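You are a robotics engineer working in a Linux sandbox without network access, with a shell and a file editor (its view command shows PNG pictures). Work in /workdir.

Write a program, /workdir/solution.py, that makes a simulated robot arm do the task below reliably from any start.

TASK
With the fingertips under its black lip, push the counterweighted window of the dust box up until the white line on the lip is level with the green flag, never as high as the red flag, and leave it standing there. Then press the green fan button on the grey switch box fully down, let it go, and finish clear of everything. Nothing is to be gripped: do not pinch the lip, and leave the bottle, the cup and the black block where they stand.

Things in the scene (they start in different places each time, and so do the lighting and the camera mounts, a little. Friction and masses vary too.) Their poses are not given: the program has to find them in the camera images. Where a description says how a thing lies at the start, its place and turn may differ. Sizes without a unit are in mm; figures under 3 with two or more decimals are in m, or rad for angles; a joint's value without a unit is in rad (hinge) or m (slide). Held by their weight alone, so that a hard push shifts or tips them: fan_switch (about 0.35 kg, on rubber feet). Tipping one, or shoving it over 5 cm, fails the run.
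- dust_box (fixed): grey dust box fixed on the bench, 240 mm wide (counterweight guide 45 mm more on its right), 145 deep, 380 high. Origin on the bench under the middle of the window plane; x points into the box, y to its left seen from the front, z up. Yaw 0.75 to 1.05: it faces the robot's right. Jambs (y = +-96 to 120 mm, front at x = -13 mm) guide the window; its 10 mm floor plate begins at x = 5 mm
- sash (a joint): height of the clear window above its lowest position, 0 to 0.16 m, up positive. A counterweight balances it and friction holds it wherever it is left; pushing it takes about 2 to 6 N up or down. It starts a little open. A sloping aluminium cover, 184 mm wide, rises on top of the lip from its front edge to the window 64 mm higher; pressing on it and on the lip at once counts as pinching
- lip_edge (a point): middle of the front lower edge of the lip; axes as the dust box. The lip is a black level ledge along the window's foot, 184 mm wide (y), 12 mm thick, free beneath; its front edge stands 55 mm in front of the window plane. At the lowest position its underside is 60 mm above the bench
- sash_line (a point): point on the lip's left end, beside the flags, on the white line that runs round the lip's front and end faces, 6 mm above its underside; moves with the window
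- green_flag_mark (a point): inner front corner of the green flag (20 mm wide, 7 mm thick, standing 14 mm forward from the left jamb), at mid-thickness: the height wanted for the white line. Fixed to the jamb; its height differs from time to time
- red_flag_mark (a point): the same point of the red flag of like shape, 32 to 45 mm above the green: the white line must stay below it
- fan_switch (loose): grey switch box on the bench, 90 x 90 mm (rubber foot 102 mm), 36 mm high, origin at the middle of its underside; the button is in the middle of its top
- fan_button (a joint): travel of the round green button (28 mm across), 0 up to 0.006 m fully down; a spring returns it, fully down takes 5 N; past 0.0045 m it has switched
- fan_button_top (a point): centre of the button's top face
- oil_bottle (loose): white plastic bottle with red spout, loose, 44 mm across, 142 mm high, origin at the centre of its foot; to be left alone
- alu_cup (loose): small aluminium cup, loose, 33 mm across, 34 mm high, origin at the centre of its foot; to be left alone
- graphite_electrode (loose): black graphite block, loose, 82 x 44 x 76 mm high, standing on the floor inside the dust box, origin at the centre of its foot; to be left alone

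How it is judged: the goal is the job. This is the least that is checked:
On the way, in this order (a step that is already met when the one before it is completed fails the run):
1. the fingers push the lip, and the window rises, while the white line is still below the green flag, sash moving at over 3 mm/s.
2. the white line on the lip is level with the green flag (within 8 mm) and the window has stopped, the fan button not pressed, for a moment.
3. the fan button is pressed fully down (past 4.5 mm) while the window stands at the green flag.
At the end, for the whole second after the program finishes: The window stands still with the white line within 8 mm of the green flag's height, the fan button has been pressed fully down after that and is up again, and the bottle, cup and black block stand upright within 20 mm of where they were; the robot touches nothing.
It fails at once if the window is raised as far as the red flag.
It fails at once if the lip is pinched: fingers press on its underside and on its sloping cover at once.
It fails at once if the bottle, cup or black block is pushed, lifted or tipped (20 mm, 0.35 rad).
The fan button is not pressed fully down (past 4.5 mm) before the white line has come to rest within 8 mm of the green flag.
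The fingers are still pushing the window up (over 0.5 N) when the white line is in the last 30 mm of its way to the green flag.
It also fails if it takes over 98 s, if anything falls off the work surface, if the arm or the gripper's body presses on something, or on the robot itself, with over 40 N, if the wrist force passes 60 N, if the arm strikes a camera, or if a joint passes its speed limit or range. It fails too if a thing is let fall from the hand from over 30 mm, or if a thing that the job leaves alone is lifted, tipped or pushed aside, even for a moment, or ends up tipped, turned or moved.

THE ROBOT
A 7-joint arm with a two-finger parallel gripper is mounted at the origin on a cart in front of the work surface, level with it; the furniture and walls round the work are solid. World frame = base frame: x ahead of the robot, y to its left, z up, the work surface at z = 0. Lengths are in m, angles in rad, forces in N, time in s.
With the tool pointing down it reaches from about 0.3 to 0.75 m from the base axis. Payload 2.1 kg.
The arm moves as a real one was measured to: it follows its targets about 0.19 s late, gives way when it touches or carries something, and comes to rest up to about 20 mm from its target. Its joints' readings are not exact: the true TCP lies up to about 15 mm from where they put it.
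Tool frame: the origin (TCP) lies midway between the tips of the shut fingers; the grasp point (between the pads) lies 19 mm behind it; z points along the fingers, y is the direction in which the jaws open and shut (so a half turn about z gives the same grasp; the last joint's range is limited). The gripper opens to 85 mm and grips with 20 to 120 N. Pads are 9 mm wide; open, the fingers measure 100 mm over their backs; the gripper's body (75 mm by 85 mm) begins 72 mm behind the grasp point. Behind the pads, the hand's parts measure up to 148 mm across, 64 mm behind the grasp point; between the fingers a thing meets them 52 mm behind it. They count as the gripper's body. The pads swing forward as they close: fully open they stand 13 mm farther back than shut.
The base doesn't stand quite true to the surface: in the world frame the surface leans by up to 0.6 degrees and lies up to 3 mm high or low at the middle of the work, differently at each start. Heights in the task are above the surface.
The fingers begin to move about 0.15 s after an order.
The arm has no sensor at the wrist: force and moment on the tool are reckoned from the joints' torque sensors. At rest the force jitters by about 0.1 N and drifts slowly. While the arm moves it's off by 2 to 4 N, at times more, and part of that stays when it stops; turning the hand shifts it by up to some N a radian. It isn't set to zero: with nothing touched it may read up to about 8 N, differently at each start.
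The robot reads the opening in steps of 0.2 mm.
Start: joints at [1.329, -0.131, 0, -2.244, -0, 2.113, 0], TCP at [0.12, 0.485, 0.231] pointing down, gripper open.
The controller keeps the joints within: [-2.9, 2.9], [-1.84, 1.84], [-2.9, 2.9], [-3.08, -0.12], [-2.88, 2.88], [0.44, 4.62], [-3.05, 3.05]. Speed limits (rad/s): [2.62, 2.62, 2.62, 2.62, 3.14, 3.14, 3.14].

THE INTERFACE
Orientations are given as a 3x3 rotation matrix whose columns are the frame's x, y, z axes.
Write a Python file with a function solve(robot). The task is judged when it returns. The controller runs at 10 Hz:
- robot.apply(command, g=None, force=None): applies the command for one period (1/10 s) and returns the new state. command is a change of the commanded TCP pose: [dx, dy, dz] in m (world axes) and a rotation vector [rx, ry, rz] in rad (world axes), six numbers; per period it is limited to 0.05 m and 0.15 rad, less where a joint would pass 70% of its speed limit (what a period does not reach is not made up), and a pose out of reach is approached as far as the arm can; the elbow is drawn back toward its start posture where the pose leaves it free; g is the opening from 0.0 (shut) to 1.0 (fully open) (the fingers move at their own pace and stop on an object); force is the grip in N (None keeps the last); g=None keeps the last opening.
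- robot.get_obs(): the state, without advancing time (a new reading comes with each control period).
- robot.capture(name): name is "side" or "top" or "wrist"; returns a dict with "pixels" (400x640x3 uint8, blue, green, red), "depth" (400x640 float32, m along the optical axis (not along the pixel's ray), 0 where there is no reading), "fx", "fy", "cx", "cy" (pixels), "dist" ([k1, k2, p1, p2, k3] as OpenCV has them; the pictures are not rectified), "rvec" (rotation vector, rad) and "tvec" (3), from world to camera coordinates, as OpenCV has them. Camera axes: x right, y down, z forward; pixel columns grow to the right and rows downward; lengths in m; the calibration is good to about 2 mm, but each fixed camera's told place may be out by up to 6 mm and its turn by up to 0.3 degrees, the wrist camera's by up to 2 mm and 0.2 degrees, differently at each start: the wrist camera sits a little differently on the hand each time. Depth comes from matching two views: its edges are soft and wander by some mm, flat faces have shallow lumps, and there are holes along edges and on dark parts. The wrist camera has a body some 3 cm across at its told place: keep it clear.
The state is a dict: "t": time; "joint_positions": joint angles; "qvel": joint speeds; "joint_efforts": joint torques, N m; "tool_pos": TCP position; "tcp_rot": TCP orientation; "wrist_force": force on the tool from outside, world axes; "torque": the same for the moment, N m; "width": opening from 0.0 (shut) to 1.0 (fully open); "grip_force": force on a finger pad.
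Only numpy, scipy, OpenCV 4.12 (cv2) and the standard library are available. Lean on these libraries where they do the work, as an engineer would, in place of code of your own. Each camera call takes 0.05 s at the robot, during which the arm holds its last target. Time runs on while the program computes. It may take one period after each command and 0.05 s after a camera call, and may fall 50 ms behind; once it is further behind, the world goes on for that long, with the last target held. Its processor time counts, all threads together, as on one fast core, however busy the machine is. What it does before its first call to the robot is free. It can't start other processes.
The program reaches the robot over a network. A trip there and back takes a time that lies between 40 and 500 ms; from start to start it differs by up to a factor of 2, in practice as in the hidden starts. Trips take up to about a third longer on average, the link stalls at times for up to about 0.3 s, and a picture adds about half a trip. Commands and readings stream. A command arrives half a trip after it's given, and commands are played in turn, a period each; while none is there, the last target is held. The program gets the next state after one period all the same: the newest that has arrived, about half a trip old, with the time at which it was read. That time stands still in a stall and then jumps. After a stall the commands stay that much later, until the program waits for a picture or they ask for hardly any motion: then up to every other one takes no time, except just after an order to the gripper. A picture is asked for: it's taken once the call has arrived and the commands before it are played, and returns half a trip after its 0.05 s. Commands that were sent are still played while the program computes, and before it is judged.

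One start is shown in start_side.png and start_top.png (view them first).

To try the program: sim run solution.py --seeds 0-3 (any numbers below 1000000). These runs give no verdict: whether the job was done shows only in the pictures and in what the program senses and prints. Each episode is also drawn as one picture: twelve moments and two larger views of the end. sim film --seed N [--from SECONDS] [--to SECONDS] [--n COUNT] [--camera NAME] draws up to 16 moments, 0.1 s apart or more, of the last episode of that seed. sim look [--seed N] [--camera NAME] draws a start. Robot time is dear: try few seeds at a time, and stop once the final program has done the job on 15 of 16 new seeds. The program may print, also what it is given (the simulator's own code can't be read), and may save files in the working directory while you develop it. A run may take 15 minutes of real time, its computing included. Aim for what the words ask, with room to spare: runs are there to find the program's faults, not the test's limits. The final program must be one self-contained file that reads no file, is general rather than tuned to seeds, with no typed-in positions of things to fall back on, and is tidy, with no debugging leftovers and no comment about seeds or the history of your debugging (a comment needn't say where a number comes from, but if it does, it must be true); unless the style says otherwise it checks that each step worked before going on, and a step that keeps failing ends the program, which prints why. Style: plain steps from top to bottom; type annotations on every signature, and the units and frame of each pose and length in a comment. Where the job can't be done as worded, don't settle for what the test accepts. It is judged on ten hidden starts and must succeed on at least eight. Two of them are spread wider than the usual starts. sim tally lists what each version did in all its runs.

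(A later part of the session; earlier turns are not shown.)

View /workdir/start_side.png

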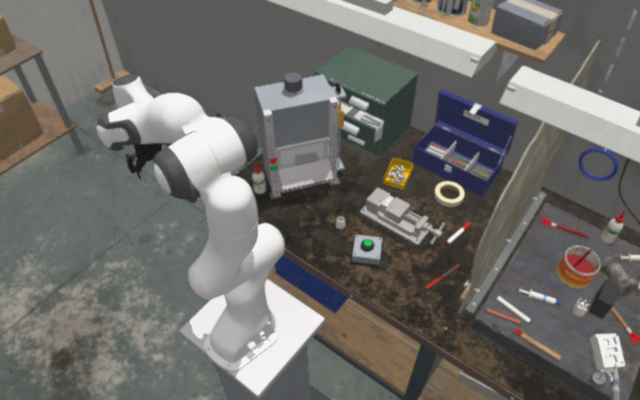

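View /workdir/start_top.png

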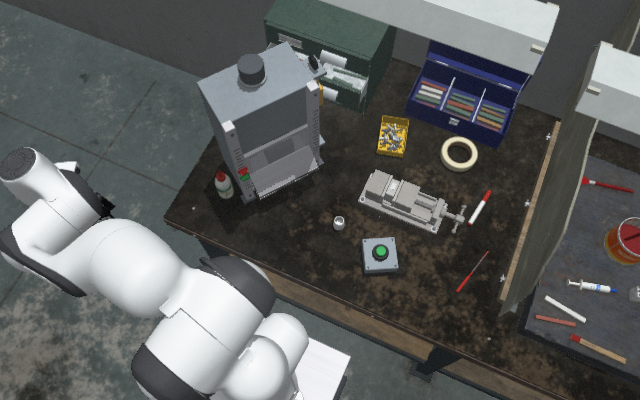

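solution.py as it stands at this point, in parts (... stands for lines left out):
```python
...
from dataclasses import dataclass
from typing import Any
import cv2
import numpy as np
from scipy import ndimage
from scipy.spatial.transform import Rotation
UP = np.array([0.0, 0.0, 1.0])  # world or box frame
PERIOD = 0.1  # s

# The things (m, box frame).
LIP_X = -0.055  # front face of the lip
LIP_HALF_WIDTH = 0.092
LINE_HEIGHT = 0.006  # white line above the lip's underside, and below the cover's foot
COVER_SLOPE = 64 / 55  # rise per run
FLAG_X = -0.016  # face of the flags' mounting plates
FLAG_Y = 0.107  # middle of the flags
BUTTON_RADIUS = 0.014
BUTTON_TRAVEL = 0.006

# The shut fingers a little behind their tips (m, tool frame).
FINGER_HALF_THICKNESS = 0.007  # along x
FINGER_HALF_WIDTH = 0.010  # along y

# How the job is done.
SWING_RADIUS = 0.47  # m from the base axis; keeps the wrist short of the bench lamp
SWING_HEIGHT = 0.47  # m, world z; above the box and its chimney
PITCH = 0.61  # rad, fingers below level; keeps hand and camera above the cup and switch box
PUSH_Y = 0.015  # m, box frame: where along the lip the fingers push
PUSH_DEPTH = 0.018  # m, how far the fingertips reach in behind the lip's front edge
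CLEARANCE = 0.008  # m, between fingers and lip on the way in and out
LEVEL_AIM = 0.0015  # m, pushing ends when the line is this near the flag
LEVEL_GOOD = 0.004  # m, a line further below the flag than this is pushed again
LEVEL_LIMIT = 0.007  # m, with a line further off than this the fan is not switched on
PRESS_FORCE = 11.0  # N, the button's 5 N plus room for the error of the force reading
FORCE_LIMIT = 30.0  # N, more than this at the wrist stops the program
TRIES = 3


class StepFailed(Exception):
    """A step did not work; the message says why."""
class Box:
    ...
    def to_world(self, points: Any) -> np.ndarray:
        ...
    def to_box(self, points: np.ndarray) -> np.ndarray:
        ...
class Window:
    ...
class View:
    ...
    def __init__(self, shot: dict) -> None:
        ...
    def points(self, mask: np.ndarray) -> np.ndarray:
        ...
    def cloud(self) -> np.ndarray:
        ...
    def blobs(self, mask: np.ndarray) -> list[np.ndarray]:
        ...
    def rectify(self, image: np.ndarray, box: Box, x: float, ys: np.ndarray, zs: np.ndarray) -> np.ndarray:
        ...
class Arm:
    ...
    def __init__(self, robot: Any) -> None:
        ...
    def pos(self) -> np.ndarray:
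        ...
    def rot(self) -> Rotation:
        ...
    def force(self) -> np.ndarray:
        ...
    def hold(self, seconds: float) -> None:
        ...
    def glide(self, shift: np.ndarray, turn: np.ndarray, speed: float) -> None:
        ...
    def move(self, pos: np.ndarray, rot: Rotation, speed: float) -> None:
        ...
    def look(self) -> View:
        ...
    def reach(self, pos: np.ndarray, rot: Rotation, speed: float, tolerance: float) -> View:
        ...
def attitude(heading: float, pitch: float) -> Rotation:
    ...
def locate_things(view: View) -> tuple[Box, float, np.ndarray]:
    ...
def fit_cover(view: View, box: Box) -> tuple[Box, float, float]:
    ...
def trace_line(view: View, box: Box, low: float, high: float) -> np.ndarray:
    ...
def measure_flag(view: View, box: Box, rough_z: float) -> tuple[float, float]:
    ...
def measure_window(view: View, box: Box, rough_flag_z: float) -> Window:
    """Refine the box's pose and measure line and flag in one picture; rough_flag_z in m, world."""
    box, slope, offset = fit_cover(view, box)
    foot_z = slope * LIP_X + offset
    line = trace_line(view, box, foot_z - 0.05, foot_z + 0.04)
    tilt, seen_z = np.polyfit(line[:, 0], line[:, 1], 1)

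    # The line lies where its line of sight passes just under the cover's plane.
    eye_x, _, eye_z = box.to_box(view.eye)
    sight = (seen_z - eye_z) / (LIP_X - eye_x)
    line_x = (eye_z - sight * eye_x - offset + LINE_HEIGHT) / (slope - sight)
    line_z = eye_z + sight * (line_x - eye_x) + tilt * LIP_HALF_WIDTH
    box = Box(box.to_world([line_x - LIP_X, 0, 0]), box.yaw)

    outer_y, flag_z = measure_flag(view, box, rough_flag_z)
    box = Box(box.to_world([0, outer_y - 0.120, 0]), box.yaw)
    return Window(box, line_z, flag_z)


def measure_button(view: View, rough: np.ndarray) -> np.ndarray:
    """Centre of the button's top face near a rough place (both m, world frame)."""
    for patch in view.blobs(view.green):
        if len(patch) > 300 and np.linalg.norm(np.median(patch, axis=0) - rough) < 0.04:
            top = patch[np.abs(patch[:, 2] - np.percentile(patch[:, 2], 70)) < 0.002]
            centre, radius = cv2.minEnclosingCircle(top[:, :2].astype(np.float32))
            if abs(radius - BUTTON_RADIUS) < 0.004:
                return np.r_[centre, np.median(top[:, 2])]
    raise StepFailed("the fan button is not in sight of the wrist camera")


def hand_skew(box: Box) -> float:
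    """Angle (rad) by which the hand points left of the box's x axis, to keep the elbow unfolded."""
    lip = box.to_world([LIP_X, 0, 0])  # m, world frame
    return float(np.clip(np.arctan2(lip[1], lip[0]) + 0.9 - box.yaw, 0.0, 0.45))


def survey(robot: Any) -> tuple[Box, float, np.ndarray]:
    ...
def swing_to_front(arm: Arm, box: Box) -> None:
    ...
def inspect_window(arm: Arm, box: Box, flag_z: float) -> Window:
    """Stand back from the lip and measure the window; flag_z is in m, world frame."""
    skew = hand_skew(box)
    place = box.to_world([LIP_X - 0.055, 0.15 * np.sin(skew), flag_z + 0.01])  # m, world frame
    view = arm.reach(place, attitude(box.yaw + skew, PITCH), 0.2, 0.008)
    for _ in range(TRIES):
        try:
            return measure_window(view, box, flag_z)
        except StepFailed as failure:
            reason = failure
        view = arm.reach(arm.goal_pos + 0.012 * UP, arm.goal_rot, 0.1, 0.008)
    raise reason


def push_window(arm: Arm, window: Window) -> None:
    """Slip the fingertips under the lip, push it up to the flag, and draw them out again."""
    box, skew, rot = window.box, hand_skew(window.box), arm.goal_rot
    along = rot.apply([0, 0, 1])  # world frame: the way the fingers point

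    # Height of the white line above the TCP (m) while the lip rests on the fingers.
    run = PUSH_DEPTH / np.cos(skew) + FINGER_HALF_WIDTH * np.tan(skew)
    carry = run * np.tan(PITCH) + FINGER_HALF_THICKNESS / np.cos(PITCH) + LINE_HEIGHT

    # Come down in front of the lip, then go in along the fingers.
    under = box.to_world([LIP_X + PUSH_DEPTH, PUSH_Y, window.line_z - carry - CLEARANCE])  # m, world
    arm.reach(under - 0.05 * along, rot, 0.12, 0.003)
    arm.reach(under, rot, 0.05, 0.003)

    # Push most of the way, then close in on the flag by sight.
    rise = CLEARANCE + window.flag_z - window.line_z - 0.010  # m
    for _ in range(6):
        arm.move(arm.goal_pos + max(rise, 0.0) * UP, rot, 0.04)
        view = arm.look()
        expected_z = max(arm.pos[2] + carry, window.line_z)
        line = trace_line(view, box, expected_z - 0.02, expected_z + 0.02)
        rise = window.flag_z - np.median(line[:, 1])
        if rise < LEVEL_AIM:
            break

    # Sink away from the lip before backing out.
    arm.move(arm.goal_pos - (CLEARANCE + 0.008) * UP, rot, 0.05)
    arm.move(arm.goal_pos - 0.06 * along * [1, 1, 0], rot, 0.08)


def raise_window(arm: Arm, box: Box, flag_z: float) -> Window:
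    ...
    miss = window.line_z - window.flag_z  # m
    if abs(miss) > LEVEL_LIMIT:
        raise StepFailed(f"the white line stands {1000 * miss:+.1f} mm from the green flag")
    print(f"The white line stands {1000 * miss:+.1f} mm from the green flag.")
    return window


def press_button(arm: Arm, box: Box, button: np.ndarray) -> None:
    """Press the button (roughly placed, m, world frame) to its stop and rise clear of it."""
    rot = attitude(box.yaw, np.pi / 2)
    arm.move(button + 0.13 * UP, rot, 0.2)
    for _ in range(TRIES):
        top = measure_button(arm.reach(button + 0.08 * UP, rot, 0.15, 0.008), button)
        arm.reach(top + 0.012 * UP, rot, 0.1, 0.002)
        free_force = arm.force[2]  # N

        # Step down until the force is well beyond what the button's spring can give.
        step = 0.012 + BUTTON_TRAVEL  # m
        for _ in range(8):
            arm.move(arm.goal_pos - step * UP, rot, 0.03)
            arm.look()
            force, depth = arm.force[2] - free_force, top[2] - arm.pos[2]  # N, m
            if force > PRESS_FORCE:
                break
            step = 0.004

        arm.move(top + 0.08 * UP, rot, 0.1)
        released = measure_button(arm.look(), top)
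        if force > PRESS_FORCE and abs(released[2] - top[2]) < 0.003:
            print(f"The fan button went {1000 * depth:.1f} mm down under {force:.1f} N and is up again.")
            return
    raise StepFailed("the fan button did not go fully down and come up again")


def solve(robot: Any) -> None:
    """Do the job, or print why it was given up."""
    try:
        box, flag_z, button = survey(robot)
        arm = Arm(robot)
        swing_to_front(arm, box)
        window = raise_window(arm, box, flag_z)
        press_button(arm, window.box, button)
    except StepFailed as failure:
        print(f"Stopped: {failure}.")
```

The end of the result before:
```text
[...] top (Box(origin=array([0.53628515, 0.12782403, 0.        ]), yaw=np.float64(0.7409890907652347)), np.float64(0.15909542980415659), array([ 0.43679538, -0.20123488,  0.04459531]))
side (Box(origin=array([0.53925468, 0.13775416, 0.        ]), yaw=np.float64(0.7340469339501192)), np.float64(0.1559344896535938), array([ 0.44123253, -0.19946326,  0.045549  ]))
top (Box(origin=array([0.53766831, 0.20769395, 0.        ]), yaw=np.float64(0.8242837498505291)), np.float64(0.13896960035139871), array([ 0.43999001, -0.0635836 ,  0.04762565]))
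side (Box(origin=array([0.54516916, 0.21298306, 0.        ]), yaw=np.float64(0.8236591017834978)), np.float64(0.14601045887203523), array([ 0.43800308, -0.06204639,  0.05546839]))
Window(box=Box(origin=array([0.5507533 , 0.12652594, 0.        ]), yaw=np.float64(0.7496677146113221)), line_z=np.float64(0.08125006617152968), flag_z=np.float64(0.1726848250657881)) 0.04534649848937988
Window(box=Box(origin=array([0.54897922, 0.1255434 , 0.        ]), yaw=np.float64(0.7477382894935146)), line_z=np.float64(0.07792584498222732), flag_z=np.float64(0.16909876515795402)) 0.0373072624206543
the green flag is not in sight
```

```bash
cd /workdir/dev; cat ../solution.py wrap.py > run.py; sim run run.py --seeds 4
```

```text
seed 4: ran (50.56 s, 0.07 s of it while the program computed)
  peaks (forces smoothed over 0.04 s; joint_speed as a share of its limit): {'wrist_N': 11.58, 'joint_speed': 0.29}
  printed:
      0.3 #0 locate_things (Box(origin=array([0.5376, 0.13  , 0.    ]), yaw=np.float64(0.7478029125825771)), np.float64(0.1589098250657881), array([ 0.436 , -0.2012,  0.0466]))
      10.3 #1 trace_line n 56 y -0.086..0.079 z 0.0817 tcp [0.4218 0.089  0.1671] F [-3.5 -0.3 -1.9]
      10.3 #1 measure_window [0.5559 0.1184 0.    ] yaw 0.758 line 0.0768 flag 0.1664
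      22.9 #6 trace_line n 13 y -0.074..0.085 z 0.1411 tcp [0.5255 0.1018 0.1097] F [-4.   1.4 -5.7]
      25.2 #7 trace_line n 14 y -0.077..0.085 z 0.1660 tcp [0.526  0.1006 0.1341] F [-4.6  1.5 -6.1]
      29.6 #9 trace_line n 42 y -0.077..0.085 z 0.1663 tcp [0.4476 0.0734 0.1725] F [-2.5  0.2 -4. ]
      29.6 #9 measure_window [0.547 0.13  0.   ] yaw 0.768 line 0.1645 flag 0.1671
    The white line stands -2.6 mm from the green flag.
      35.0 #11 measure_button [ 0.4478 -0.2093  0.0653]
      49.0 #19 measure_button [ 0.4503 -0.2113  0.0649]
    The fan button went 4.7 mm down under 12.8 N and is up again.
    margin [1.57 1.38 2.39 0.26 1.25 1.06 0.35] q3 0.51
    /workdir/dev/logs/13453763.pkl
seed 4 drawn, picture: /workdir/dev/pics/film_8_4.png
1 run
```

View /workdir/dev/pics/film_8_4.png

```bash
cd /workdir/dev; cat > show.py <<'E'
import pickle,sys,cv2,numpy as np
log,pics=pickle.load(open(sys.argv[1],'rb'))
idx=[int(i) for i in sys.argv[2].split(',')]
ims=[cv2.putText(pics[i][1]['pixels'][::-1,::-1].copy(),str(i),(5,390),0,1,(0,255,255),2) for i in idx]
while len(ims)%3: ims.append(ims[0]*0)
cv2.imwrite('a.png',np.vstack([np.hstack(ims[i:i+3]) for i in range(0,len(ims),3)]))
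np.set_printoptions(precision=1,suppress=True,linewidth=200)
if len(sys.argv)>3:
    c=np.cumsum([l['cmd'][:3] for l in log],0)+log[0]['tool_pos'];ps={p[3]:i for i,p in enumerate(pics)}
    for i,l in enumerate(log):
        if i>90 and (i%3==0 or i+1 in ps): print('%.1f'%l['t'],c[i]*1000,l['tool_pos']*1000,l['wrist_force'],'PIC %d'%ps[i+1] if i+1 in ps else '')
E
python3 show.py logs/13453763.pkl 1,3,5,6,7,9,11,13,18 1
```

View /workdir/dev/a.png

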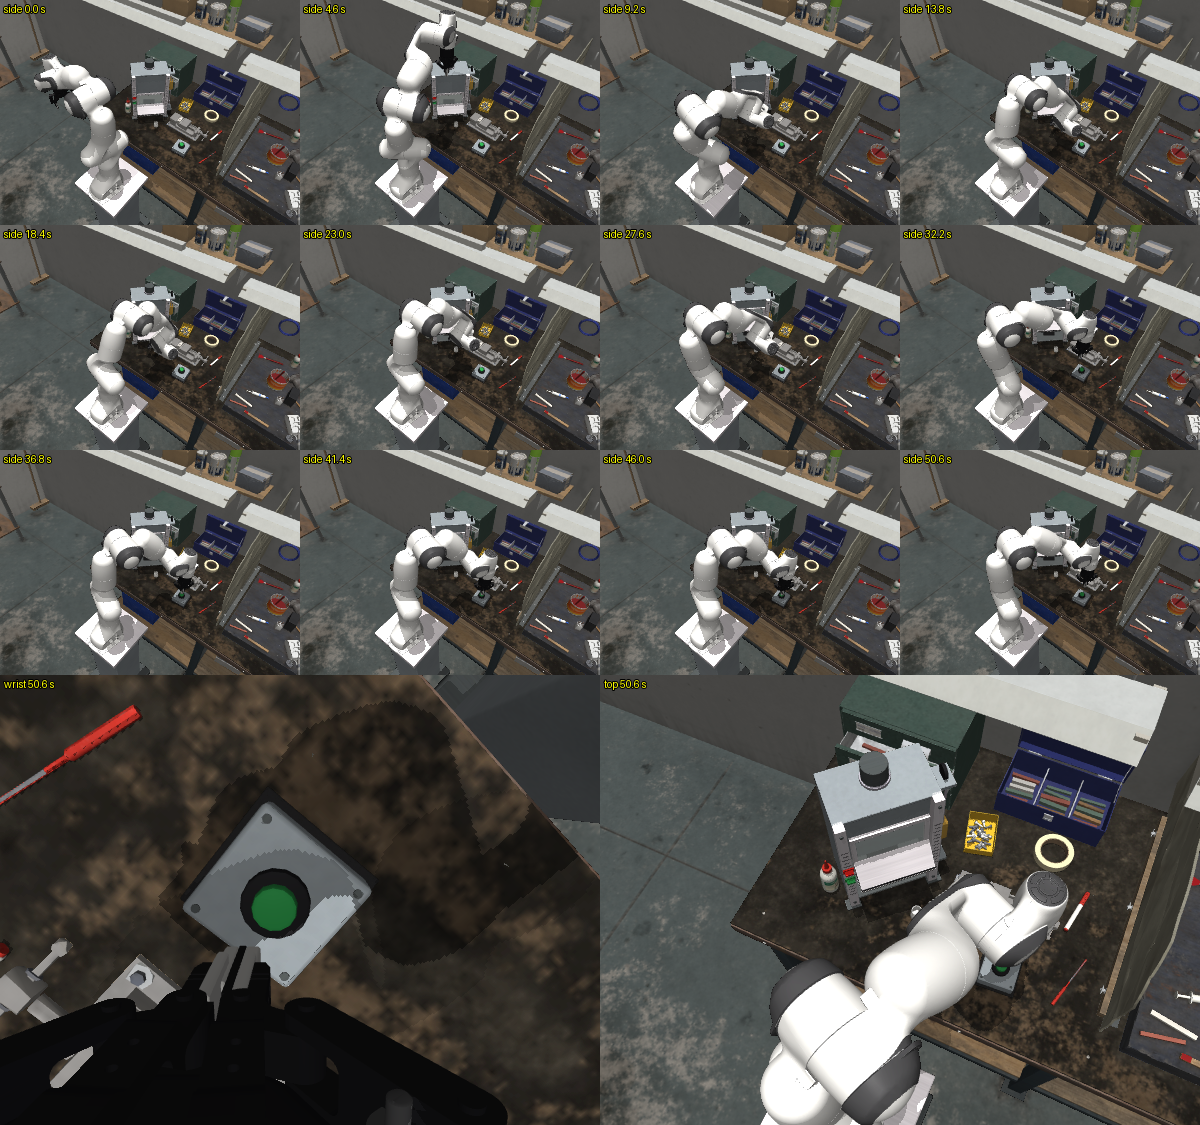

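```text
9.7 [423.2  91.5 168.9] [420.7  88.2 166.1] [-2.4 -0.9 -1. ] PIC 1
10.6 [429.5  89.5 160.6] [421.7  88.7 166.9] [-3.8 -0.1 -1.3] 
10.9 [445.   84.6 140. ] [421.8  88.9 165.2] [-3.7  0.8 -0.7] 
11.2 [464.7  78.5 113.8] [428.6  86.5 153.5] [-4.1  0.4 -0.8] 
11.5 [483.6  72.6  88.7] [444.7  81.3 132.6] [-3.5  0.6 -1. ] 
11.8 [496.6  68.5  71.5] [464.3  75.1 105.3] [-3.6  0.3 -1. ] 
12.1 [499.5  67.6  67.6] [480.9  69.7  81. ] [-2.7 -0.2 -2. ] 
12.3 [499.5  67.6  67.6] [488.7  67.1  68.2] [-2.7 -0.3 -1.1] 
12.7 [499.5  67.6  67.6] [493.1  66.8  63.9] [-3.9  0.6 -1.4] PIC 2
13.4 [505.   67.3  69.9] [494.2  67.8  65.4] [-3.8  0.5 -1.5] 
13.8 [505.   67.3  69.9] [497.   67.6  67.4] [-3.5  0.2 -3. ] 
14.0 [505.   67.3  69.9] [499.   67.6  69.1] [-3.5  0.1 -2.7] PIC 3
14.8 [507.   71.1  66.9] [499.5  68.4  70.2] [-3.1  0.3 -2.9] 
15.1 [511.8  80.   59.8] [499.5  70.4  70.1] [-2.7 -1.7 -2.5] 
15.4 [517.5  90.8  51.3] [501.4  77.8  67.2] [-4.5 -1.3 -1. ] 
15.7 [522.2  99.8  44.2] [506.6  88.8  58.8] [-3.8 -1.2 -0.8] 
16.0 [524.2 103.5  41.3] [511.4  98.1  51.3] [-4.2 -0.7 -2.8] 
16.3 [524.2 103.5  41.3] [515.6 105.6  44.3] [-4.7 -2.  -1.9] 
16.6 [524.2 103.5  41.3] [516.7 106.3  43. ] [-3.7 -0.6 -1.4] 
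16.7 [524.2 103.5  41.3] [517.  106.1  43.1] [-3.9 -0.5 -0.9] PIC 4
17.4 [525.4 101.5  36.8] [517.5 105.8  43.5] [-4.4 -0.3 -1.6] 
17.7 [525.4 101.5  36.8] [517.7 104.4  41.5] [-2.6  0.7 -1. ] 
18.0 [525.4 101.5  36.8] [518.1 104.3  38.9] [-3.1  0.4 -1. ] 
18.1 [525.4 101.5  36.8] [518.2 104.3  38.9] [-2.9  0.1 -1. ] PIC 5
18.7 [525.4 101.5  37.7] [518.4 103.9  39. ] [-3.  -0.5 -1.5] 
19.0 [525.4 101.5  42.2] [518.5 103.9  39.1] [-2.8 -0.7 -1.2] 
19.3 [525.4 101.5  49.8] [519.3 104.1  39.8] [-3.  -0.3 -2.6] 
19.6 [525.4 101.5  59.5] [521.  104.2  41. ] [-3.7  0.6 -2.7] 
19.9 [525.4 101.5  70.7] [524.3 103.9  46.6] [-6.4  1.9 -4.1] 
20.2 [525.4 101.5  82.6] [524.2 103.9  50.1] [-5.6  0.5 -6.6] 
20.5 [525.4 101.5  94.4] [524.2 103.8  60.9] [-4.9  0.8 -5.9] 
20.8 [525.4 101.5 105.2] [524.4 103.7  72.4] [-5.6  0.2 -6.4] 
21.1 [525.4 101.5 114.3] [524.4 103.5  84. ] [-6.9  2.1 -5.4] 
21.4 [525.4 101.5 120.9] [524.8 103.   93.5] [-5.2  1.4 -6.6] 
21.7 [525.4 101.5 124.2] [525.1 102.3 101.4] [-4.9  1.8 -4.7] 
21.9 [525.4 101.5 124.4] [525.4 101.8 106.6] [-5.2  1.  -5.8] 
22.3 [525.4 101.5 124.4] [525.4 101.9 109.6] [-4.1  1.4 -5.6] 
22.4 [525.4 101.5 124.4] [525.5 101.8 109.7] [-4.1  1.4 -5.7] PIC 6
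23.1 [525.4 101.5 125.1] [525.5 101.8 109.7] [-4.2  1.5 -5.5] 
23.4 [525.4 101.5 133.4] [525.5 101.8 109.8] [-4.3  1.4 -5.7] 
23.6 [525.4 101.5 144.3] [525.5 101.8 111.3] [-4.5  1.1 -7.3] 
24.0 [525.4 101.5 149.8] [525.5 101.6 121.8] [-6.5  0.9 -7. ] 
24.2 [525.4 101.5 149.8] [525.6 101.5 130.7] [-5.2  0.7 -5.6] 
24.6 [525.4 101.5 149.8] [525.7 101.5 133.8] [-5.   1.4 -6.3] 
24.7 [525.4 101.5 149.8] [525.7 101.5 133.8] [-4.8  1.5 -5.9] PIC 7
25.4 [525.4 101.5 144.1] [526.  100.6 134.1] [-4.8  1.4 -5.9] 
25.7 [525.4 101.5 133.8] [525.9 100.6 134. ] [-4.1  1.6 -5.6] 
25.9 [520.5  92.1 133.8] [526.1  99.  133.9] [-2.9  1.4 -2.2] 
26.3 [510.5  73.3 133.8] [525.3  96.1 130.9] [-2.3  1.4 -2.1] 
26.6 [503.1  59.2 133.8] [521.5  83.  128. ] [-2.   1.5 -1.6] 
26.8 [484.9  63.  148. ] [514.6  66.7 125.2] [-2.7  1.6 -2.5] 
27.2 [452.6  72.2 174.3] [508.6  56.4 124.3] [-1.1  1.1 -1.4] 
27.4 [452.6  72.2 174.3] [488.   62.  139.3] [-1.2 -0.9 -3.4] 
27.8 [452.6  72.2 174.3] [460.6  68.2 169.4] [-3.1 -0.2 -3.6] 
27.9 [452.6  72.2 174.3] [458.4  68.6 170.4] [-2.1 -0.3 -2.7] PIC 8
28.5 [441.6  77.8 181. ] [456.8  69.1 169.7] [-2.3 -1.4 -2.5] 
28.8 [441.6  77.8 181. ] [454.8  69.8 169. ] [-1.9 -0.3 -2.8] 
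29.1 [441.6  77.8 181. ] [448.4  72.6 171.9] [-1.9  1.4 -3.1] 
29.2 [441.6  77.8 181. ] [448.1  72.8 172.2] [-2.2  0.8 -3.7] PIC 9
29.9 [441.4  71.4 181. ] [447.6  73.6 172.6] [-2.6  0.1 -4.3] 
30.2 [440.3  41.5 181. ] [446.7  72.7 172.2] [-2.3  0.9 -3.4] 
30.5 [438.7  -5.1 181.1] [439.9  63.4 171.8] [-2.1  2.4 -3.4] 
30.8 [436.7 -60.1 181.1] [435.7  28.1 172.7] [-3.6  1.6 -1.9] 
31.1 [ 434.7 -115.1  181.2] [432.5 -25.7 175.5] [-2.6  1.  -2.2] 
31.4 [ 433.  -161.8  181.2] [427.9 -80.1 180.5] [-3.   1.1 -1.5] 
31.7 [ 432.  -191.6  181.2] [ 426.8 -131.1  182.3] [-2.6  2.1 -1.4] 
32.0 [ 431.7 -198.   176. ] [ 429.4 -172.3  179.3] [-2.9  2.4 -0.4] 
32.3 [ 431.7 -198.   136.4] [ 431.1 -192.9  177.5] [-3.8  2.3 -1.6] 
32.6 [ 431.7 -198.   131.2] [ 428.6 -193.5  164.4] [-2.7  1.   0.8] 
32.8 [ 431.7 -198.   131.2] [ 429.  -194.3  134.2] [-4.   1.1  0.2] 
33.1 [ 431.7 -198.   131.2] [ 428.9 -194.3  128.1] [-3.   0.3  0.3] PIC 10
33.7 [ 435.3 -201.4  130.5] [ 428.9 -194.4  128.1] [-3.1  0.5  0.5] 
33.8 [ 438.8 -204.8  129.7] [ 428.9 -194.4  128.1] [-3.   0.4  0.3] 
34.3 [ 438.8 -204.8  129.7] [ 435.1 -203.7  130.7] [-3.9  1.9 -0.9] 
34.4 [ 438.8 -204.8  129.7] [ 435.2 -204.   130.8] [-4.1  1.9 -1.1] PIC 11
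35.1 [ 439.3 -205.1  127.6] [ 435.5 -203.5  130.8] [-4.1  1.6 -1.2] 
35.4 [ 444.7 -208.8  105. ] [ 435.5 -203.6  130.8] [-4.3  1.5 -1.4] 
35.7 [ 450.1 -212.5   82.5] [ 438.2 -204.9  123.2] [-3.1  1.6  1. ] 
36.0 [ 450.6 -212.9   80.4] [ 442.7 -207.    97.9] [-2.2  0.8  0.1] 
36.3 [ 450.6 -212.9   80.4] [ 443.4 -207.4   78.7] [-2.6  0.9  0.5] 
36.5 [ 450.6 -212.9   80.4] [ 443.7 -207.7   77.7] [-3.1  1.   0.1] PIC 12
37.1 [ 452.4 -213.3   79.9] [ 444.2 -208.4   78.2] [-2.7  1.  -0.4] 
37.3 [ 454.2 -213.8   79.4] [ 444.1 -208.5   78.2] [-2.8  1.2 -0.5] 
37.7 [ 454.2 -213.8   79.4] [ 447.2 -209.4   79.5] [-3.7  1.4 -1.8] 
37.9 [ 454.2 -213.8   79.4] [ 447.7 -209.7   79.1] [-3.9  0.7 -2.2] PIC 13
38.5 [ 454.2 -213.8   78.8] [ 447.7 -209.7   78.8] [-3.9  0.5 -1.5] 
38.8 [ 454.2 -213.8   71.9] [ 447.7 -209.7   78.9] [-4.   0.4 -1.5] 
39.1 [ 454.2 -213.8   63.7] [ 446.5 -209.2   76.3] [-2.4  1.   0.8] 
39.3 [ 454.2 -213.8   61.4] [ 446.8 -209.3   71.3] [-3.3  0.5  0.1] 
39.7 [ 454.2 -213.8   61.4] [ 447.1 -209.4   64.3] [-3.7  1.7  2.9] 
40.0 [ 454.2 -213.8   61.4] [ 447.1 -209.4   64.3] [-3.4  2.   2.9] PIC 14
40.7 [ 454.2 -213.8   57.4] [ 447.1 -209.4   64.3] [-3.6  1.6  2.8] 
41.0 [ 454.2 -213.8   57.4] [ 447.1 -209.4   63.8] [-4.   1.8  3.6] 
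41.3 [ 454.2 -213.8   57.4] [ 447.1 -209.5   62.6] [-4.5  1.4  3.6] 
41.4 [ 454.2 -213.8   57.4] [ 447.1 -209.4   62.5] [-4.6  1.4  3.8] PIC 15
42.1 [ 454.2 -213.8   54.5] [ 447.1 -209.4   62.5] [-4.4  1.3  3.9] 
42.4 [ 454.2 -213.8   53.4] [ 447.1 -209.4   62.4] [-4.9  1.   4.1] 
42.7 [ 454.2 -213.8   53.4] [ 447.2 -209.5   60.6] [-5.9  1.5  8.6] 
42.9 [ 454.2 -213.8   53.4] [ 447.2 -209.5   60.7] [-5.5  1.5  8.7] PIC 16
43.4 [ 454.2 -213.8   52.4] [ 447.1 -209.5   60.6] [-5.5  1.7  8.4] 
43.7 [ 454.2 -213.8   49.4] [ 447.2 -209.5   60.6] [-5.3  1.8  8.6] 
44.0 [ 454.2 -213.8   49.4] [ 447.2 -209.5   60.6] [-5.4  1.8  8.3] 
44.3 [ 454.2 -213.8   49.4] [ 447.2 -209.5   60.7] [-5.4  1.7  8.4] PIC 17
45.1 [ 454.2 -213.8   45.4] [ 447.2 -209.5   60.7] [-5.4  2.   8.5] 
45.4 [ 454.2 -213.8   45.4] [ 447.2 -209.5   60.6] [-6.3  1.9 11. ] 
45.7 [ 454.2 -213.8   45.4] [ 447.2 -209.5   60.6] [-6.6  2.1 11.5] 
45.8 [ 454.2 -213.8   45.4] [ 447.2 -209.6   60.6] [-6.6  1.9 11.3] PIC 18
46.5 [ 454.2 -213.8   49.8] [ 447.2 -209.5   60.5] [-6.5  2.1 11.2] 
46.8 [ 454.2 -213.8   69.1] [ 447.2 -209.5   60.5] [-6.5  2.1 11.2] 
47.1 [ 454.2 -213.8   96.4] [ 447.6 -209.6   61.1] [-6.2  1.3  4.4] 
47.3 [ 454.2 -213.8  123.8] [ 451.5 -211.5   68.1] [-4.3  0.7 -2.3] 
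47.7 [ 454.2 -213.8  143.1] [ 457.3 -214.5   98.6] [-3.1  0.5 -3. ] 
47.9 [ 454.2 -213.8  147.4] [ 457.4 -214.7  120.2] [-3.5  1.4 -1.9] 
48.2 [ 454.2 -213.8  147.4] [ 456.9 -214.6  138.7] [-3.5  0.6 -2.6] 
48.6 [ 454.2 -213.8  147.4] [ 456.6 -214.5  139.7] [-2.6  0.9 -2.5] PIC 19
```

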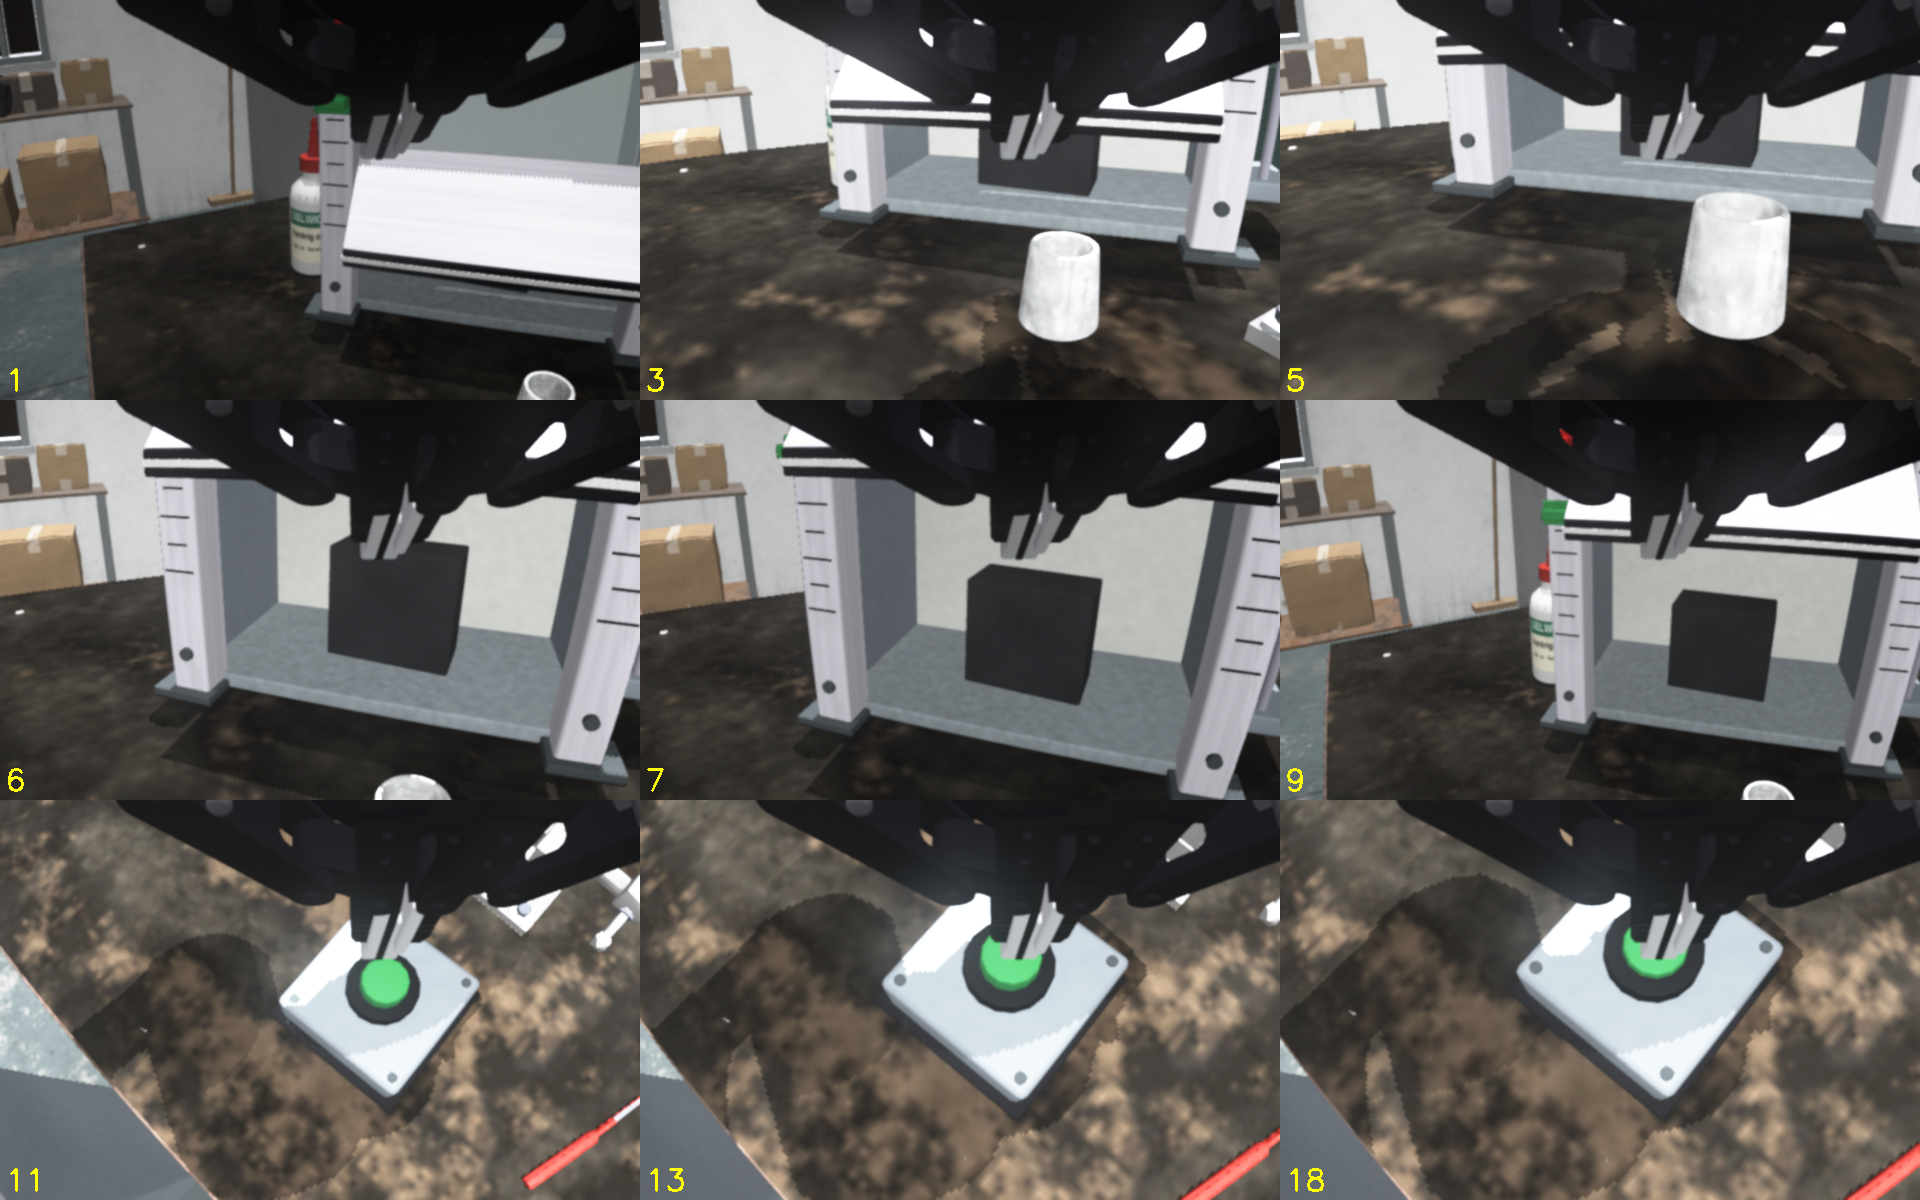

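```bash
cd /workdir/dev; cat > t3.py <<'E'
import sys;sys.path.insert(0,'..')
from solution import *
import pickle
log,pics=pickle.load(open(sys.argv[1],'rb'))
for i,(n,c,o,k) in enumerate(pics):
    if n=='wrist' and o['tcp_rot'][2,2]<-.95:
        v=View(c);p=v.blobs(v.green)[0];m=np.median(p,0);C=v.cloud();r=np.linalg.norm(C[:,:2]-o['tool_pos'][:2],axis=1)
        lid=np.median(C[(r>.027)&(r<.042)&(C[:,2]<m[2]),2])
        print(i,len(p),'green',(np.percentile(p[:,2],[10,30,50,70])*1000).round(1),'lid %.1f'%(lid*1000),'tcp',(o['tool_pos']*1000).round(1),o['wrist_force'][2].round(1))
E
python3 t3.py logs/13453763.pkl
```

```text
10 2078 green [60.9 64.2 64.9 65.4] lid 42.0 tcp [ 428.9 -194.4  128.1] 0.3
11 1945 green [60.9 64.2 65.  65.5] lid 42.8 tcp [ 435.5 -203.6  130.8] -1.1
12 1591 green [58.2 62.9 64.3 65.1] lid 42.8 tcp [ 444.2 -208.4   78.2] -0.4
13 1897 green [59.1 63.4 64.4 65. ] lid 42.9 tcp [ 447.7 -209.7   78.9] -1.6
14 1400 green [57.5 60.3 61.6 62.3] lid 42.7 tcp [ 447.1 -209.4   64.4] 2.8
15 1332 green [56.9 59.  59.9 60.5] lid 42.7 tcp [ 447.1 -209.4   62.5] 3.6
16 1266 green [56.  57.4 58.1 58.7] lid 42.7 tcp [ 447.2 -209.5   60.7] 8.4
17 1269 green [56.1 57.5 58.2 58.8] lid 42.6 tcp [ 447.1 -209.5   60.6] 8.4
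18 1276 green [55.9 57.2 58.1 58.7] lid 42.6 tcp [ 447.2 -209.5   60.5] 11.2
19 1862 green [61.  64.  64.7 65.1] lid 43.3 tcp [ 456.7 -214.5  139.7] -2.4
```

```bash
cd /workdir; python3 - <<'E'
s=open('solution.py').read()
def rep(a,b):
    global s
    assert s.count(a)==1,a
    s=s.replace(a,b)
rep("CLEARANCE = 0.008","CLEARANCE = 0.010")
rep("BUTTON_TRAVEL = 0.006\n","BUTTON_TRAVEL = 0.006\nBUTTON_SWITCHES = 0.0045\n")
rep("FLAG_Y = 0.107  # middle of the flags\n","FLAG_Y = 0.107  # middle of the flags\nJAMB_OUTER_Y = 0.120  # the flags' plates end here too\n")
rep("outer_y - 0.120","outer_y - JAMB_OUTER_Y")
rep("PRESS_FORCE = 11.0","PRESS_FORCE = 10.0")
rep("[LIP_X - 0.055, 0.15 * np.sin(skew), flag_z + 0.01]","[LIP_X - 0.06, 0.15 * np.sin(skew), flag_z + 0.035]")
rep('''        expected_z = max(arm.pos[2] + carry, window.line_z)
        line = trace_line(view, box, expected_z - 0.02, expected_z + 0.02)
        rise = window.flag_z - np.median(line[:, 1])
''','''        rise = window.flag_z - carried_line_height(view, box, max(arm.pos[2] + carry, window.line_z))
''')
rep('''def measure_button(''','''def carried_line_height(view: View, box: Box, expected_z: float) -> float:
    """Height of the white line on the flags' side of the hand, else expected_z (m, world frame)."""
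    try:
        line = trace_line(view, box, expected_z - 0.016, expected_z + 0.016)
    except StepFailed:
        return expected_z
    left = line[line[:, 0] > PUSH_Y]
    return float(np.median(left[:, 1])) if len(left) >= 4 else expected_z


def button_points(view: View, rough: np.ndarray) -> np.ndarray:
    """Points of the visible part of the button's top face near a rough place (m, world frame)."""
    for patch in view.blobs(view.green):
        if len(patch) > 200 and np.linalg.norm(np.median(patch, axis=0) - rough) < 0.045:
            return patch[np.abs(patch[:, 2] - np.percentile(patch[:, 2], 70)) < 0.002]
    raise StepFailed("the fan button is not in sight of the wrist camera")


def button_height(view: View, rough: np.ndarray) -> float:
    """Height of the button's top face near a rough place (m, world frame)."""
    return float(np.median(button_points(view, rough)[:, 2]))


def measure_button(''')
a=s.index("    for patch in view.blobs(view.green):\n        if len(patch) > 300");b=s.index("def hand_skew")
s=s[:a]+'''    top = button_points(view, rough)
    centre, radius = cv2.minEnclosingCircle(top[:, :2].astype(np.float32))
    if abs(radius - BUTTON_RADIUS) > 0.005:
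        raise StepFailed("what should be the fan button has another size")
    return np.r_[centre, np.median(top[:, 2])]


'''+s[b:]
rep("arm.move(arm.goal_pos - (CLEARANCE + 0.008) * UP, rot, 0.05)\n","arm.move(np.r_[arm.goal_pos[:2], arm.pos[2] - CLEARANCE], rot, 0.05)\n")
rep("[1, 1, 0], rot, 0.08)\n","[1, 1, 0], rot, 0.08)\n    arm.hold(0.3)\n")
a=s.index("def press_button");b=s.index("def solve")
s=s[:a]+'''def press_button(arm: Arm, box: Box, button: np.ndarray) -> None:
    """Press the button (roughly placed, m, world frame) to its stop and rise clear of it."""
    rot = attitude(box.yaw, np.pi / 2)
    above = button + 0.11 * UP  # m, world frame
    hover = 0.012  # m above the button's top
    arm.move(above + 0.02 * UP, rot, 0.2)
    view = arm.reach(above, rot, 0.1, 0.012)
    for _ in range(TRIES):
        top = measure_button(view, button)
        up_z = button_height(arm.reach(top + hover * UP, rot, 0.12, 0.0025), top)
        free_force = arm.force[2]  # N

        # Step down until the force is well beyond what the button's spring can give.
        step = hover + BUTTON_TRAVEL + 0.008  # m; the arm gives way by more than the last term
        for _ in range(6):
            arm.move(arm.goal_pos - step * UP, rot, 0.03)
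            travel = up_z - button_height(arm.look(), top)  # m
            force = arm.force[2] - free_force  # N
            if force > PRESS_FORCE:
                break
            step = 0.006

        # Let go, and see that it went down far enough and has come up again.
        arm.move(top + 0.10 * UP, rot, 0.1)
        view = arm.look()
        if travel > BUTTON_SWITCHES and abs(button_height(view, top) - top[2]) < 0.003:
            print(f"The fan button went {1000 * travel:.1f} mm down under {force:.1f} N and is up again.")
            return
    raise StepFailed("the fan button did not go fully down and come up again")


'''+s[b:]
open('solution.py','w').write(s)
E
cd dev; cat ../solution.py wrap.py > run.py; sim run run.py --seeds 0-3
```

```text
seed 0: ran (52.49 s)
  peaks (forces smoothed over 0.04 s; joint_speed as a share of its limit): {'wrist_N': 13.05, 'joint_speed': 0.31}
  printed:
      0.3 #0 locate_things (Box(origin=array([0.4971, 0.1969, 0.    ]), yaw=np.float64(0.729844072962082)), np.float64(0.155054035040727), array([ 0.4314, -0.0681,  0.0584]))
      9.9 #1 trace_line n 49 y -0.059..0.085 z 0.0931 tcp [0.3651 0.1699 0.1911] F [ 1.3 -1.   1.5]
      ! measure_window the green flag is not seen whole
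      12.7 #3 trace_line n 51 y -0.065..0.085 z 0.0933 tcp [0.3663 0.1682 0.2003] F [ 1.8  1.2 -1.7]
      12.7 #3 measure_window [0.4996 0.1918 0.    ] yaw 0.733 line 0.0928 flag 0.1651
      25.5 #8 trace_line n 11 y -0.071..0.085 z 0.1407 tcp [0.4671 0.1782 0.1063] F [-1.2  2.6 -5.1]
      27.8 #9 trace_line n 11 y -0.071..0.085 z 0.1654 tcp [0.4672 0.178  0.1311] F [ 0.6  1.6 -5.8]
      33.5 #11 trace_line n 45 y -0.047..0.085 z 0.1675 tcp [0.3724 0.1633 0.1967] F [ 1.6  0.7 -0. ]
      33.5 #11 measure_window [0.4987 0.193  0.    ] yaw 0.737 line 0.1662 flag 0.1643
    The white line stands +1.9 mm from the green flag.
      38.7 #13 measure_button [ 0.4374 -0.0723  0.0671]
    The fan button went 6.6 mm down under 12.9 N and is up again.
    margin [1.57 1.21 2.4  0.09 1.15 1.07 0.32] q3 0.5
    /workdir/dev/logs/13644125.pkl
seed 1: ran (47.44 s)
  peaks (forces smoothed over 0.04 s; joint_speed as a share of its limit): {'wrist_N': 11.85, 'joint_speed': 0.3}
  printed:
      0.4 #0 locate_things (Box(origin=array([0.5385, 0.1309, 0.    ]), yaw=np.float64(1.0733124503973417)), np.float64(0.16325816903227108), array([ 0.4644, -0.1232,  0.0531]))
      9.9 #1 trace_line n 54 y -0.086..0.073 z 0.0675 tcp [0.4823 0.0269 0.1937] F [-1.8 -3.5 -2.5]
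      9.9 #1 measure_window [0.5493 0.1121 0.    ] yaw 1.026 line 0.0741 flag 0.1681
      22.2 #5 trace_line n 28 y -0.086..0.085 z 0.1378 tcp [0.5232 0.0843 0.1101] F [-1.3 -2.3 -8.2]
      24.8 #6 trace_line n 28 y -0.086..0.085 z 0.1671 tcp [0.5236 0.0836 0.1394] F [-2.5 -1.6 -8.7]
      30.7 #8 trace_line n 58 y -0.086..0.085 z 0.1663 tcp [0.4908 0.0123 0.2008] F [ 0.4 -1.8 -3.8]
      30.7 #8 measure_window [0.5499 0.114  0.    ] yaw 1.021 line 0.1650 flag 0.1667
    The white line stands -1.7 mm from the green flag.
      36.0 #10 measure_button [ 0.4799 -0.1352  0.0652]
    The fan button went 6.5 mm down under 12.6 N and is up again.
    margin [1.57 1.45 2.39 0.49 1.28 1.06 0.35] q3 0.51
    /workdir/dev/logs/13640386.pkl
seed 2: ran (49.01 s, 0.07 s of it while the program computed)
  peaks (forces smoothed over 0.04 s; joint_speed as a share of its limit): {'wrist_N': 11.91, 'joint_speed': 0.32}
  printed:
      0.3 #0 locate_things (Box(origin=array([0.5391, 0.2627, 0.    ]), yaw=np.float64(0.788410736593657)), np.float64(0.14186308161366168), array([ 0.448 , -0.2024,  0.0579]))
      10.1 #1 trace_line n 51 y -0.065..0.085 z 0.0776 tcp [0.4093 0.2241 0.1748] F [-0.5 -1.9 -3.9]
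      10.1 #1 measure_window [0.5385 0.2581 0.    ] yaw 0.766 line 0.0789 flag 0.1450
      22.8 #6 trace_line n 10 y -0.071..0.085 z 0.1239 tcp [0.5063 0.2438 0.0879] F [-2.4 -2.  -7.1]
      25.0 #7 trace_line n 10 y -0.071..0.085 z 0.1458 tcp [0.5063 0.2438 0.1099] F [-2.  -2.2 -6.3]
      31.0 #9 trace_line n 45 y -0.047..0.085 z 0.1465 tcp [0.4116 0.2255 0.1771] F [ 0.6 -1.1 -3.8]
      31.0 #9 measure_window [0.538  0.2589 0.    ] yaw 0.769 line 0.1457 flag 0.1449
    The white line stands +0.8 mm from the green flag.
      35.9 #10 measure_button [ 0.4528 -0.2098  0.0618]
    The fan button went 6.7 mm down under 13.4 N and is up again.
    margin [1.57 1.38 2.42 0.29 1.11 1.07 0.36] q3 0.48
    /workdir/dev/logs/13639326.pkl
seed 3: ran (51.5 s)
  peaks (forces smoothed over 0.04 s; joint_speed as a share of its limit): {'wrist_N': 12.4, 'joint_speed': 0.28}
  printed:
      0.4 #0 locate_things (Box(origin=array([0.5243, 0.126 , 0.    ]), yaw=np.float64(0.9221295959751216)), np.float64(0.14187576035566418), array([ 0.4444, -0.1017,  0.0493]))
      10.2 #1 trace_line n 57 y -0.086..0.082 z 0.0753 tcp [0.4361 0.0447 0.1746] F [ 0.7 -0.2  1. ]
      10.2 #1 measure_window [0.5293 0.1234 0.    ] yaw 0.900 line 0.0719 flag 0.1504
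      23.4 #6 trace_line n 19 y -0.077..0.085 z 0.1237 tcp [0.5013 0.1018 0.0945] F [ 1.   0.5 -4.3]
      25.9 #7 trace_line n 19 y -0.077..0.085 z 0.1499 tcp [0.5012 0.1014 0.1206] F [ 0.5  1.  -4.3]
      31.7 #9 trace_line n 58 y -0.086..0.085 z 0.1503 tcp [0.4401 0.0483 0.1829] F [ 2.1 -1.  -0.2]
      31.7 #9 measure_window [0.5293 0.1242 0.    ] yaw 0.901 line 0.1478 flag 0.1499
    The white line stands -2.1 mm from the green flag.
      37.1 #11 measure_button [ 0.4532 -0.1034  0.0609]
    The fan button went 6.5 mm down under 10.1 N and is up again.
    margin [1.57 1.43 2.39 0.33 1.2  1.06 0.3 ] q3 0.51
    /workdir/dev/logs/13640851.pkl
seed 0 drawn, picture: /workdir/dev/pics/film_12_0.png
seed 1 drawn, picture: /workdir/dev/pics/film_12_1.png
seed 2 drawn, picture: /workdir/dev/pics/film_12_2.png
seed 3 drawn, picture: /workdir/dev/pics/film_12_3.png
4 run
```

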